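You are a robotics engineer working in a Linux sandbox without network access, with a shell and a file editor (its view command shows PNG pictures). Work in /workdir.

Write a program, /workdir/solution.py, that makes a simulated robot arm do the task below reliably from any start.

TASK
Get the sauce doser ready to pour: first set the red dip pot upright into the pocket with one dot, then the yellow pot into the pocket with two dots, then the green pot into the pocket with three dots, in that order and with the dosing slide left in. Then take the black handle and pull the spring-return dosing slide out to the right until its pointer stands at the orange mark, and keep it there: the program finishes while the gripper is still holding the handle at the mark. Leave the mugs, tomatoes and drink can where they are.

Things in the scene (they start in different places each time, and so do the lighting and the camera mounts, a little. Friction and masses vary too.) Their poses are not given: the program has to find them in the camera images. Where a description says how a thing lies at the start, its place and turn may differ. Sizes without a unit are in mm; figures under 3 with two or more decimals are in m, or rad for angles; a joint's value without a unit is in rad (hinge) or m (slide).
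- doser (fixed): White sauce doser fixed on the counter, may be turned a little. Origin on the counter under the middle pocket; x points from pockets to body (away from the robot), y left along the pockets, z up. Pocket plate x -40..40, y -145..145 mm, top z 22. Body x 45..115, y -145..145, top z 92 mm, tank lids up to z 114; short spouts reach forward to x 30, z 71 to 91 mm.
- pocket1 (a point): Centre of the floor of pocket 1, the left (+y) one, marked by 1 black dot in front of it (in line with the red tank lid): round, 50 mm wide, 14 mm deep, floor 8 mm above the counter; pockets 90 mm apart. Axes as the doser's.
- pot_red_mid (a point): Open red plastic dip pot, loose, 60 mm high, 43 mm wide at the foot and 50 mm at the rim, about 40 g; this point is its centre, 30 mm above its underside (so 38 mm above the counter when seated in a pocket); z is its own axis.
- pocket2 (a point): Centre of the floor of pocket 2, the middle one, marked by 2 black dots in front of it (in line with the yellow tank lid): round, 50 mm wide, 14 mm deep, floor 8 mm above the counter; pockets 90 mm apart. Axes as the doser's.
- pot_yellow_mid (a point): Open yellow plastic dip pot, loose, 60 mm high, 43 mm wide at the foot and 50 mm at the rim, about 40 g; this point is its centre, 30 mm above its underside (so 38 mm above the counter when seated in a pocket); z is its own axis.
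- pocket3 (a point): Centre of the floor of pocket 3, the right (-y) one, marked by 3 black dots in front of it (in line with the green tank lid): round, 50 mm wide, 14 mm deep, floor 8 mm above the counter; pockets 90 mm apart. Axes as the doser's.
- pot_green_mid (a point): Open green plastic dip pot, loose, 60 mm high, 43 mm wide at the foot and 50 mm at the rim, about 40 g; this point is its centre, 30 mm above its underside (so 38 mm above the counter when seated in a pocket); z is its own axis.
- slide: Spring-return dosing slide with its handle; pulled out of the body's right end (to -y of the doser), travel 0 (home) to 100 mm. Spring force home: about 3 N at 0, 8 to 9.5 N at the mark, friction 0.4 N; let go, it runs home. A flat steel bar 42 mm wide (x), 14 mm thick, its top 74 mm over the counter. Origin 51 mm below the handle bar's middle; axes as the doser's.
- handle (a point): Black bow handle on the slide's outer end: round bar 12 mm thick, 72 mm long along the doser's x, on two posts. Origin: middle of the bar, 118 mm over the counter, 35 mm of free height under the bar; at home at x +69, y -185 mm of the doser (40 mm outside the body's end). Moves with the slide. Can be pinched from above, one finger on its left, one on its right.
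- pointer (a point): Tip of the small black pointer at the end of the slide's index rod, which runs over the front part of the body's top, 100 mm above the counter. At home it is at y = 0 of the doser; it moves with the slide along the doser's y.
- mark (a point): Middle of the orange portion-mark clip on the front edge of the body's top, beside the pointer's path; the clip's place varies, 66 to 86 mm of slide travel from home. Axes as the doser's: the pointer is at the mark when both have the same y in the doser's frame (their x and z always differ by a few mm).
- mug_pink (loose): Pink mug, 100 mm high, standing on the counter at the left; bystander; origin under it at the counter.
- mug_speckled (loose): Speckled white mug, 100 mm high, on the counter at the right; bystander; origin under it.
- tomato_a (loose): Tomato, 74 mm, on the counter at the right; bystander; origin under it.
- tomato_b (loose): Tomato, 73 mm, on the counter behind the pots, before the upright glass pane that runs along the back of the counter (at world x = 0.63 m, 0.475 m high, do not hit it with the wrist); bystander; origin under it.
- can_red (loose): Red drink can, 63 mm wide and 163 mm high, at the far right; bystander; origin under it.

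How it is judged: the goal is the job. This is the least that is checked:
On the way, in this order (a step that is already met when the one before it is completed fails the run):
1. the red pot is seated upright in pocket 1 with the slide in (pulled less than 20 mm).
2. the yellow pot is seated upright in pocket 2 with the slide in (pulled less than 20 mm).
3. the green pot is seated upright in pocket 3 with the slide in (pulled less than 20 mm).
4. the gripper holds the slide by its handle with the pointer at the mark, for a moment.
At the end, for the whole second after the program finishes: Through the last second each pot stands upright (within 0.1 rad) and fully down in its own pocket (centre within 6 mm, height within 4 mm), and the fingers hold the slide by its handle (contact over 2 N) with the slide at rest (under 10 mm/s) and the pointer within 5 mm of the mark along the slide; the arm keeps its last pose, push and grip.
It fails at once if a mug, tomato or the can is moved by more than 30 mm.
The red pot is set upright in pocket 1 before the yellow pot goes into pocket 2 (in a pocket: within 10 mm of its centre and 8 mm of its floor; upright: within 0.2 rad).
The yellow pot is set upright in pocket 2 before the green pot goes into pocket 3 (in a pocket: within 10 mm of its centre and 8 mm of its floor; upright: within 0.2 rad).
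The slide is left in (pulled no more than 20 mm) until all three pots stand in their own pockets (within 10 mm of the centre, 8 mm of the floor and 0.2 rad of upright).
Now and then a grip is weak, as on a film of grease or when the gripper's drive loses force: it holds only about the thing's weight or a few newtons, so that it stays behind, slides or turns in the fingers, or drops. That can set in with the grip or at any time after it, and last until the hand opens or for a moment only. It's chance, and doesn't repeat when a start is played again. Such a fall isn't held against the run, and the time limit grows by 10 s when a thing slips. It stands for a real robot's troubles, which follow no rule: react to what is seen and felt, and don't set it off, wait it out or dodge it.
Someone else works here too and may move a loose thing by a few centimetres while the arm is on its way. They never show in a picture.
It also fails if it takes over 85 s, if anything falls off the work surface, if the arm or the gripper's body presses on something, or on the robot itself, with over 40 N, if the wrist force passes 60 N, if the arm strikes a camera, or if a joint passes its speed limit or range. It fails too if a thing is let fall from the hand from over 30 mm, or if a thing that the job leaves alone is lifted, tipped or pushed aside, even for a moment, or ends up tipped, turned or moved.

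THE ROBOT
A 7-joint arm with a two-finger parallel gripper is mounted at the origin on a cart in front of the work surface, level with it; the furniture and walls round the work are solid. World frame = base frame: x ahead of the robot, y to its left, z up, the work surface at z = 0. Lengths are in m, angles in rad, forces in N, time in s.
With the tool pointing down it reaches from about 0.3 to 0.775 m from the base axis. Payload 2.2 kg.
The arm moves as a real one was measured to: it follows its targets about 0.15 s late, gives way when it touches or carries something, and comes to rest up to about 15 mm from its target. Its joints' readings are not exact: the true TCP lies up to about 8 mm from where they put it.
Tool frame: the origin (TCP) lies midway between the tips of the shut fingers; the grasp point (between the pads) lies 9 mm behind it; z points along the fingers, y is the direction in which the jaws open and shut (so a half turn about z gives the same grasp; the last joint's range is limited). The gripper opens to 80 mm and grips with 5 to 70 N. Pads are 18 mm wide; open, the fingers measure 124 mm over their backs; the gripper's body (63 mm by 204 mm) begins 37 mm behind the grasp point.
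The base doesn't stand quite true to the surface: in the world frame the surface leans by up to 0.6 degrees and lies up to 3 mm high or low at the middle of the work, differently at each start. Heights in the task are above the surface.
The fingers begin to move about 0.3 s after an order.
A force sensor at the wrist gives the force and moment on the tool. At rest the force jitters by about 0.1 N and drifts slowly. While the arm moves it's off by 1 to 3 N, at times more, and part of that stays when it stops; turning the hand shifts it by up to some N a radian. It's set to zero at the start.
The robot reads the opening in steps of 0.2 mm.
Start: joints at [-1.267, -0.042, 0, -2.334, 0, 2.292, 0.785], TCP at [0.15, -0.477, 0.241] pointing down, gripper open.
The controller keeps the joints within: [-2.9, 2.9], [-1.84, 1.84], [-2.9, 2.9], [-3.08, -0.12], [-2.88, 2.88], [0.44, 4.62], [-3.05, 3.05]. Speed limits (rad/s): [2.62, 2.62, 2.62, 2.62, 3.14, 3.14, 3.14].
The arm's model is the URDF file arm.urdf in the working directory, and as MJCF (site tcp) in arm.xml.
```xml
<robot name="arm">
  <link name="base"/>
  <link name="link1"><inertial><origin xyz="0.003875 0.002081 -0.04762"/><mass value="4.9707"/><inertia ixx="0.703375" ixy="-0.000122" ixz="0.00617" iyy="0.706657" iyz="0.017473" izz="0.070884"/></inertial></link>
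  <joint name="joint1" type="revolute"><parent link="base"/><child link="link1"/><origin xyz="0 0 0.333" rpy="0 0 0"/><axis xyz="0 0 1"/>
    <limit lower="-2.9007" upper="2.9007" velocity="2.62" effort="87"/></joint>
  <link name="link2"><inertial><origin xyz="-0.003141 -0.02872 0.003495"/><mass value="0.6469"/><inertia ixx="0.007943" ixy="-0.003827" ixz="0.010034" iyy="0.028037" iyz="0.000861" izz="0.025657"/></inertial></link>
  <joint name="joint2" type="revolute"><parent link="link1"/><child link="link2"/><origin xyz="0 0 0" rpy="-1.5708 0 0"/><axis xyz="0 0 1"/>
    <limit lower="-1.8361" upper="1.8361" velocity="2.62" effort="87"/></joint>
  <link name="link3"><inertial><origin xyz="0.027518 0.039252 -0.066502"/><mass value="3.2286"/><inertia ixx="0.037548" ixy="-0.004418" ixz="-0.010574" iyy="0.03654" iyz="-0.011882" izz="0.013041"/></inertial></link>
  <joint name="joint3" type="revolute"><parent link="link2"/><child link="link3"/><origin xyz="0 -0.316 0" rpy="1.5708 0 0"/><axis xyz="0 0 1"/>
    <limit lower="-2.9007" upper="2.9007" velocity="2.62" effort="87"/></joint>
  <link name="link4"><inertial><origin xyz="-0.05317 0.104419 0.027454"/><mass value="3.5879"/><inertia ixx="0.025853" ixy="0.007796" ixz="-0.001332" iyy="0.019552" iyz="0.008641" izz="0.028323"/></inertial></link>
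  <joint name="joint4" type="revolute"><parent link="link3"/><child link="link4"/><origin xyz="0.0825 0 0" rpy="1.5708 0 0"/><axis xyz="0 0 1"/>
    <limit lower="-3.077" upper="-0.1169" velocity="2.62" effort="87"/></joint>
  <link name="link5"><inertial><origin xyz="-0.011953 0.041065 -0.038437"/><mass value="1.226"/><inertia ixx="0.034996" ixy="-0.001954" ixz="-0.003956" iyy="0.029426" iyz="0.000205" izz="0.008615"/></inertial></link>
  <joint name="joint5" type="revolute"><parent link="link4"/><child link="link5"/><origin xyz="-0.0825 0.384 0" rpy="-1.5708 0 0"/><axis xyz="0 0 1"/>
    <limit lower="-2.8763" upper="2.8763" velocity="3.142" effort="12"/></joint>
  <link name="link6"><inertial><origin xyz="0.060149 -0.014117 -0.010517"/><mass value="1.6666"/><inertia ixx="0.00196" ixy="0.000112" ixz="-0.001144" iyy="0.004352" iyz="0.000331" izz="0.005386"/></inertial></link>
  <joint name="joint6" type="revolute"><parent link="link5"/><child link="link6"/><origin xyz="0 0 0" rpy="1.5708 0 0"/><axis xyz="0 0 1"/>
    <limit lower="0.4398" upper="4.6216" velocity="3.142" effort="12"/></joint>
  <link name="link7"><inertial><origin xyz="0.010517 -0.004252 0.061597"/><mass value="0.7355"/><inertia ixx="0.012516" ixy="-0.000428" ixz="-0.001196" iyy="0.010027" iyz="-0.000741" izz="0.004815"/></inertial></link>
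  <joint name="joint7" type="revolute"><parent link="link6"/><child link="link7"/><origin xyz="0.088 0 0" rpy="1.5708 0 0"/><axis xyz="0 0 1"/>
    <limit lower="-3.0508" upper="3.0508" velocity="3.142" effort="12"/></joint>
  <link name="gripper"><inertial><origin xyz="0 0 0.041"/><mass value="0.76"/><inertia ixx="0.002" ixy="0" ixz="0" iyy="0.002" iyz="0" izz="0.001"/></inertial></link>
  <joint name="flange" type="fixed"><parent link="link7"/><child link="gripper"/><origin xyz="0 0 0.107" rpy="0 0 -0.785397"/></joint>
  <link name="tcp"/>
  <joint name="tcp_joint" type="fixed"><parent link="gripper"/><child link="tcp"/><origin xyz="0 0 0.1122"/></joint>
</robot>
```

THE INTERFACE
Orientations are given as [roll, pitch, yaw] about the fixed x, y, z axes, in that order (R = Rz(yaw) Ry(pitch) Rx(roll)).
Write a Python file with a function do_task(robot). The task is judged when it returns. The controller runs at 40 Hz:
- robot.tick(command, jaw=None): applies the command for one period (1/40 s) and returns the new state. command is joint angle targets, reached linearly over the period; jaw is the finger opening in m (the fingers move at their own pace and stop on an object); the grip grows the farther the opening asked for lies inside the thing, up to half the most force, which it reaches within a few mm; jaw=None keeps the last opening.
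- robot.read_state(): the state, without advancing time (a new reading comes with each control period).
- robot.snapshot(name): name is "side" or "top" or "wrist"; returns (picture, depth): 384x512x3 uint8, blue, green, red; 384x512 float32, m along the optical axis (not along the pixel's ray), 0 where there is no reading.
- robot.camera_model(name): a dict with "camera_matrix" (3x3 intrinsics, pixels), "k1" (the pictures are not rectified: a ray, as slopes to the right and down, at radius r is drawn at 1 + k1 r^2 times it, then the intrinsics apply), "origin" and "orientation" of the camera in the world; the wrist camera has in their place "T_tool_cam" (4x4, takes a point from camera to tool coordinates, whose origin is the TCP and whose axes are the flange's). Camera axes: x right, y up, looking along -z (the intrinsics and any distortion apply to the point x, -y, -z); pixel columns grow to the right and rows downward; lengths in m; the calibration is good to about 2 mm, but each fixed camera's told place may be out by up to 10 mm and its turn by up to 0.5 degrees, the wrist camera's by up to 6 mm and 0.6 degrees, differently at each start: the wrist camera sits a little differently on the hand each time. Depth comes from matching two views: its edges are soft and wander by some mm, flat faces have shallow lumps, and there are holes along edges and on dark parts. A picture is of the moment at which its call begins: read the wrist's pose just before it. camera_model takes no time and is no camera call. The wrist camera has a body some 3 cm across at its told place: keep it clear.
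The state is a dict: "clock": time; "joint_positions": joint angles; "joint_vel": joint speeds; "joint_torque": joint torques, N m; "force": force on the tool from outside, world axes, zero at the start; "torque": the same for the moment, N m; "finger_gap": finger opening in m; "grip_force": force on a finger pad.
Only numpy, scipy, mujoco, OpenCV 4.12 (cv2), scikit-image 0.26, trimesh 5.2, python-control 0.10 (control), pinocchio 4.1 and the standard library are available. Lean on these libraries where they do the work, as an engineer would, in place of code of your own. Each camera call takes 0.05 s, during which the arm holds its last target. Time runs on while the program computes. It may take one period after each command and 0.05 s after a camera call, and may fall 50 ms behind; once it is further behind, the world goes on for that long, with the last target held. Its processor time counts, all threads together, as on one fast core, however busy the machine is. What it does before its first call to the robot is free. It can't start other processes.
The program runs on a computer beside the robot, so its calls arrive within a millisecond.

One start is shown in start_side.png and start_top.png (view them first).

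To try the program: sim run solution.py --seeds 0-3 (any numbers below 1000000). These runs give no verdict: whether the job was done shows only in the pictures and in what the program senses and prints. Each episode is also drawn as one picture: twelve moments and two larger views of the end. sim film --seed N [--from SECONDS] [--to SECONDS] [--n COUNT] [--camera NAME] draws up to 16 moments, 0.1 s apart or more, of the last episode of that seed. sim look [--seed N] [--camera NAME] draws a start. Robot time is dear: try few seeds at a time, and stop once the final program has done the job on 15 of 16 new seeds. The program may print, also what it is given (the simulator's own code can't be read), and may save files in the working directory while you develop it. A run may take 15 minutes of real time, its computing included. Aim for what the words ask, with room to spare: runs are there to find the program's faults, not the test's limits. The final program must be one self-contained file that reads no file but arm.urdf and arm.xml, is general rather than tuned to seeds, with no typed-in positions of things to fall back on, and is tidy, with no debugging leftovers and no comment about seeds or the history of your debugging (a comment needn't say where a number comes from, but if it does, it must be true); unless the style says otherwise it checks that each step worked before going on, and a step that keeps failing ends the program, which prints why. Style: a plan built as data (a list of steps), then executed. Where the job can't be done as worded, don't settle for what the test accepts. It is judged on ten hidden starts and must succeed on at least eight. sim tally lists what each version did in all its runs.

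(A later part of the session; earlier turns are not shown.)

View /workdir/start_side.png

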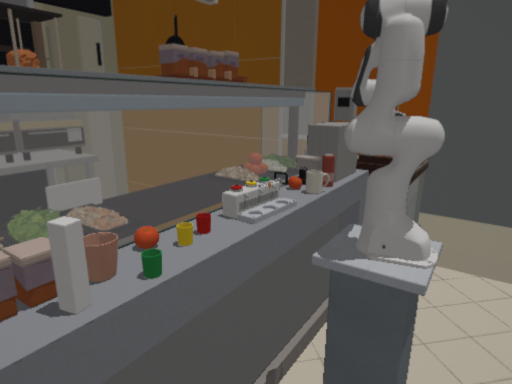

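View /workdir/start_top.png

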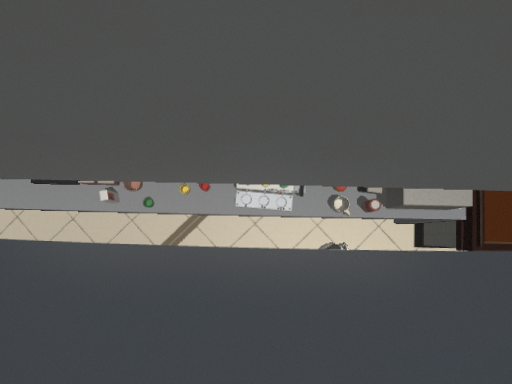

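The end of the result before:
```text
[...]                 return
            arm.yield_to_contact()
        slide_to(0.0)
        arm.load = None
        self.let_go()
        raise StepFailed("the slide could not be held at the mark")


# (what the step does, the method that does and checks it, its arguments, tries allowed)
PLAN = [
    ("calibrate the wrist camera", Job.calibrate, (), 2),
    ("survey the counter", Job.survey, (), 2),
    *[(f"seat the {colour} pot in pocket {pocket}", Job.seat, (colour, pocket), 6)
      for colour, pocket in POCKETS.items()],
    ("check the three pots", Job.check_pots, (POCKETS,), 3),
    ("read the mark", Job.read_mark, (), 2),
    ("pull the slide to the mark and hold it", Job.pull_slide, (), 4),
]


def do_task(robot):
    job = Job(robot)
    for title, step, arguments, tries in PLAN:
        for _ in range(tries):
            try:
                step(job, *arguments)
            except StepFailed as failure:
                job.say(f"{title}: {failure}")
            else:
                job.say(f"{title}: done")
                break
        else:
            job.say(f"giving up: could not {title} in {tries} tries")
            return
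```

```bash
cd /workdir; mkdir -p cmp; for s in $(seq 200 215); do for c in top side; do o=$(sim film --seed $s --n 2 --camera $c); f=$(echo "$o" | grep -o '[^ ]*\.png' | head -1); cp $f cmp/${c}_$s.png; done; done; echo "$o"; python3 -c "
import cv2;print(cv2.imread('cmp/top_200.png').shape)"
```

```text
picture: /workdir/pics/part_40_215.png
(450, 1200, 3)
```

```bash
cd /workdir; python3 -c "
import cv2,numpy as np
for c in ('top','side'):
  for k in range(2):
    t=[]
    for s in range(200+8*k,208+8*k):
        im=cv2.imread(f'cmp/{c}_{s}.png');a,b=im[:,:600],im[:,600:]
        d=np.abs(a.astype(int)-b).max(2)>14
        o=(0.5*a+0.5*b).astype(np.uint8); o[d]=(0.55*o[d]+0.45*np.array([255,0,255])).astype(np.uint8)
        cv2.putText(o,str(s),(500,30),0,1,(0,255,0),2);t.append(o)
    t.append(t[0]*0)
    cv2.imwrite(f'cmp/d_{c}{k}.png',np.vstack([np.hstack(t[i:i+3]) for i in (0,3,6)]))
"
```

View /workdir/cmp/d_top0.png

View /workdir/cmp/d_top1.png

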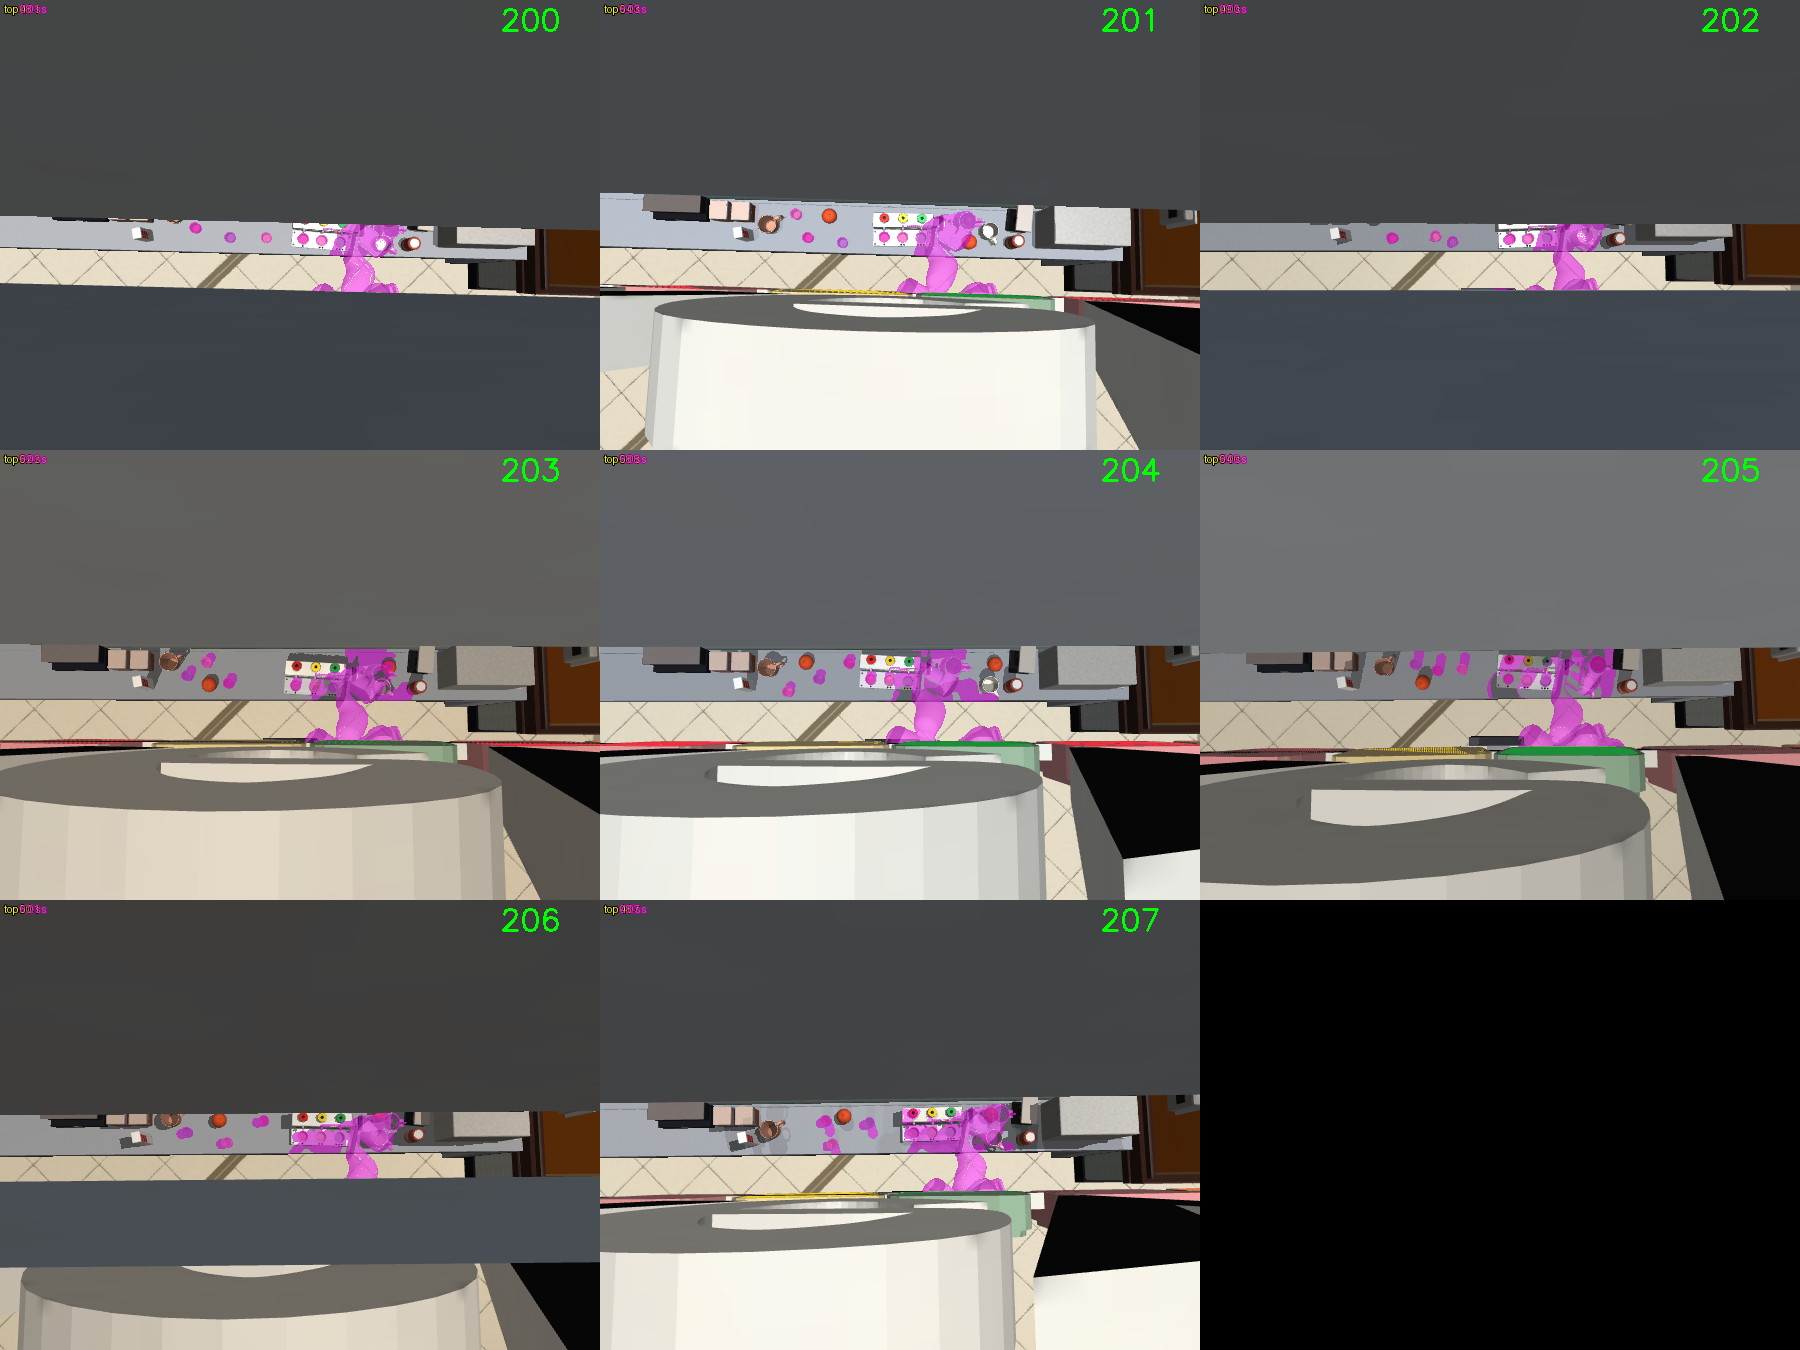

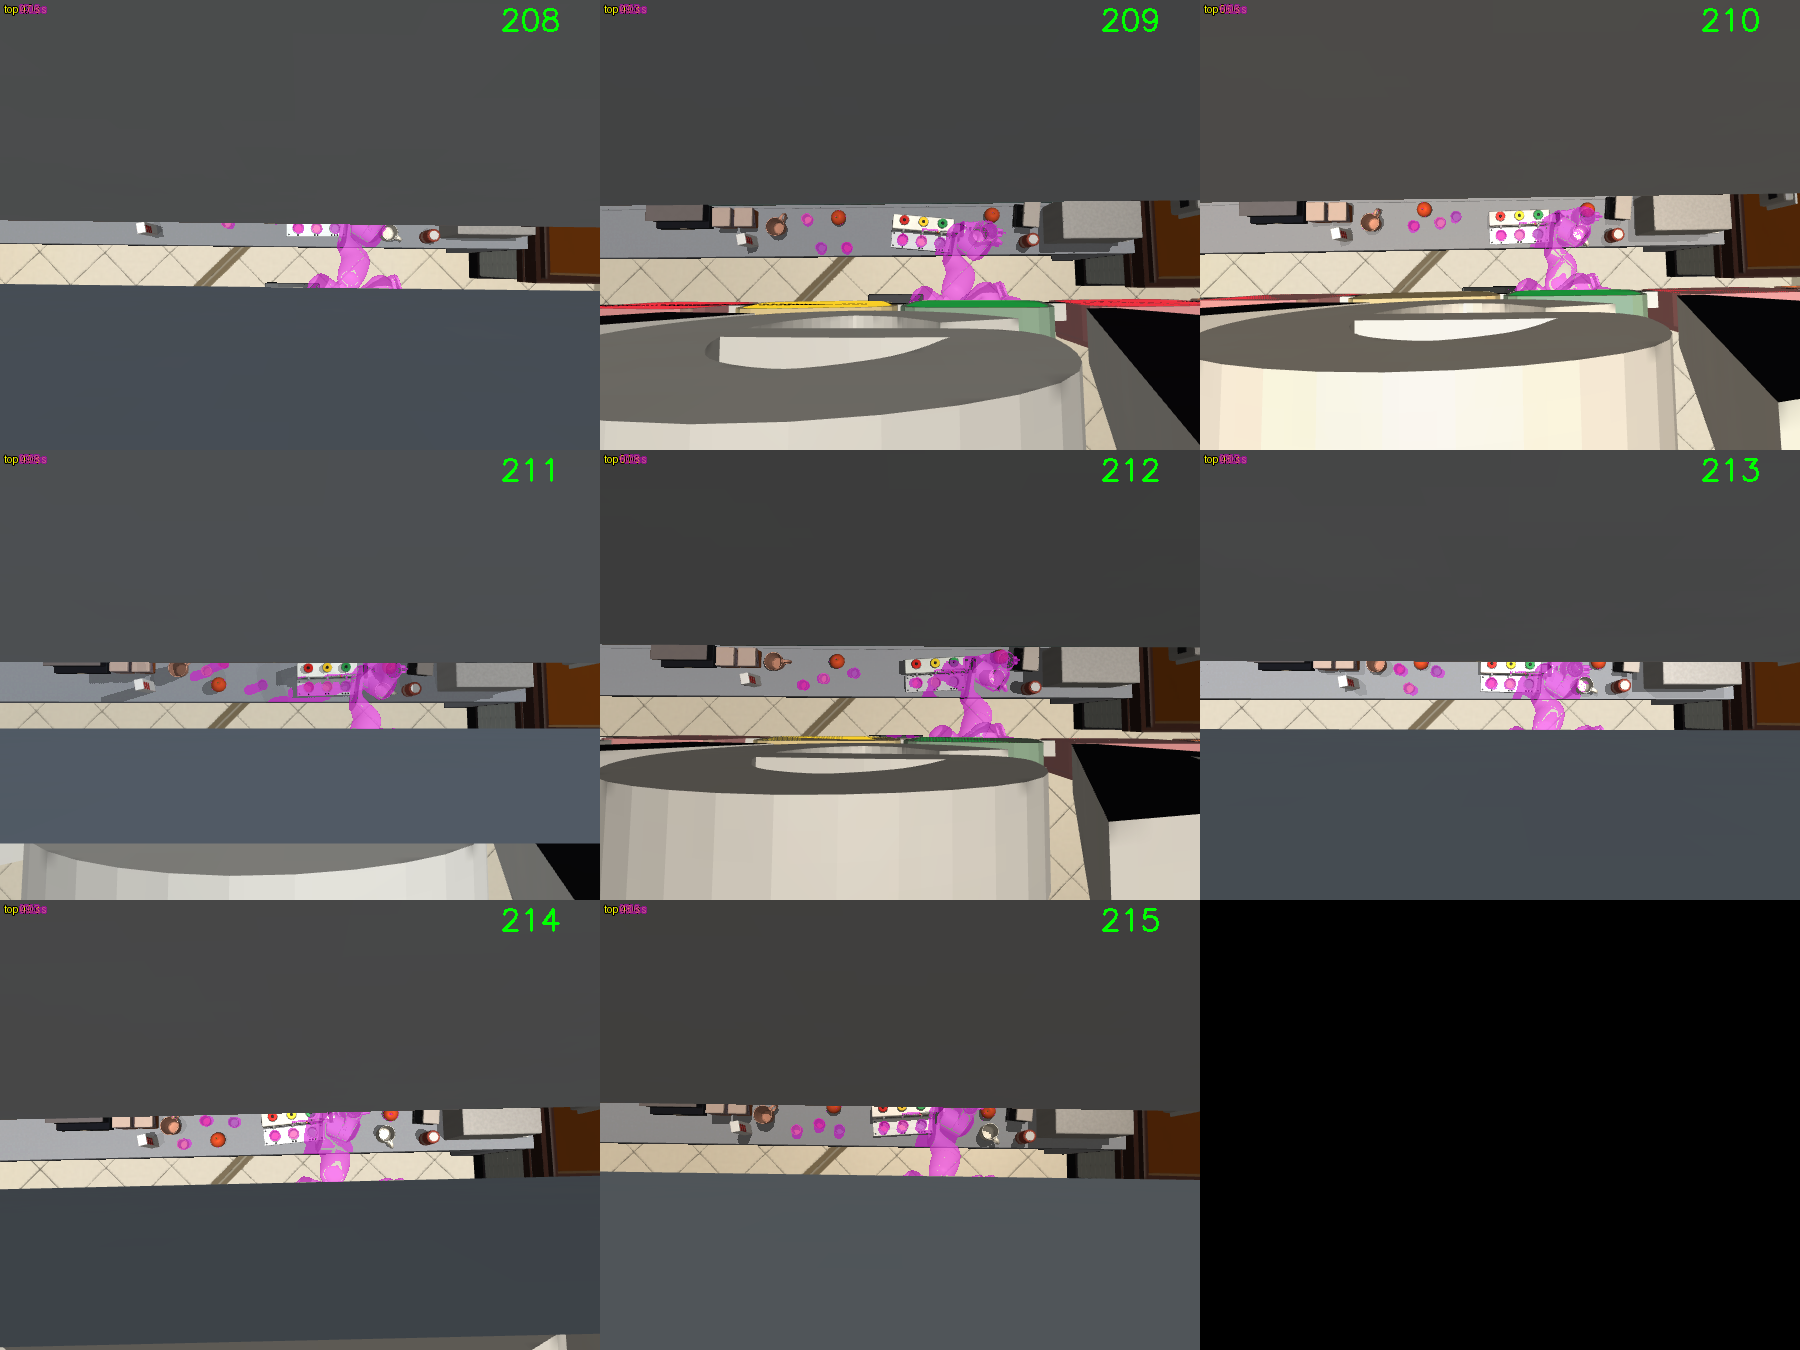

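```bash
cd /workdir; python3 -c "
import cv2,numpy as np
for k in range(2):
    t=[]
    for s in range(200+8*k,208+8*k):
        im=cv2.imread(f'cmp/side_{s}.png');a,b=im[:,:600],im[:,600:]
        r=(slice(170,260),slice(305,415))
        p=[cv2.resize(x[r],None,fx=4,fy=4,interpolation=cv2.INTER_CUBIC) for x in (a,b)]
        o=np.clip(np.hstack(p)*1.4,0,255).astype(np.uint8)
        cv2.putText(o,str(s),(10,30),0,1,(0,255,0),2);t.append(o)
    cv2.imwrite(f'cmp/z{k}.png',np.vstack([np.hstack(t[i:i+2]) for i in (0,2,4,6)]))
"
```

View /workdir/cmp/z0.png

View /workdir/cmp/z1.png

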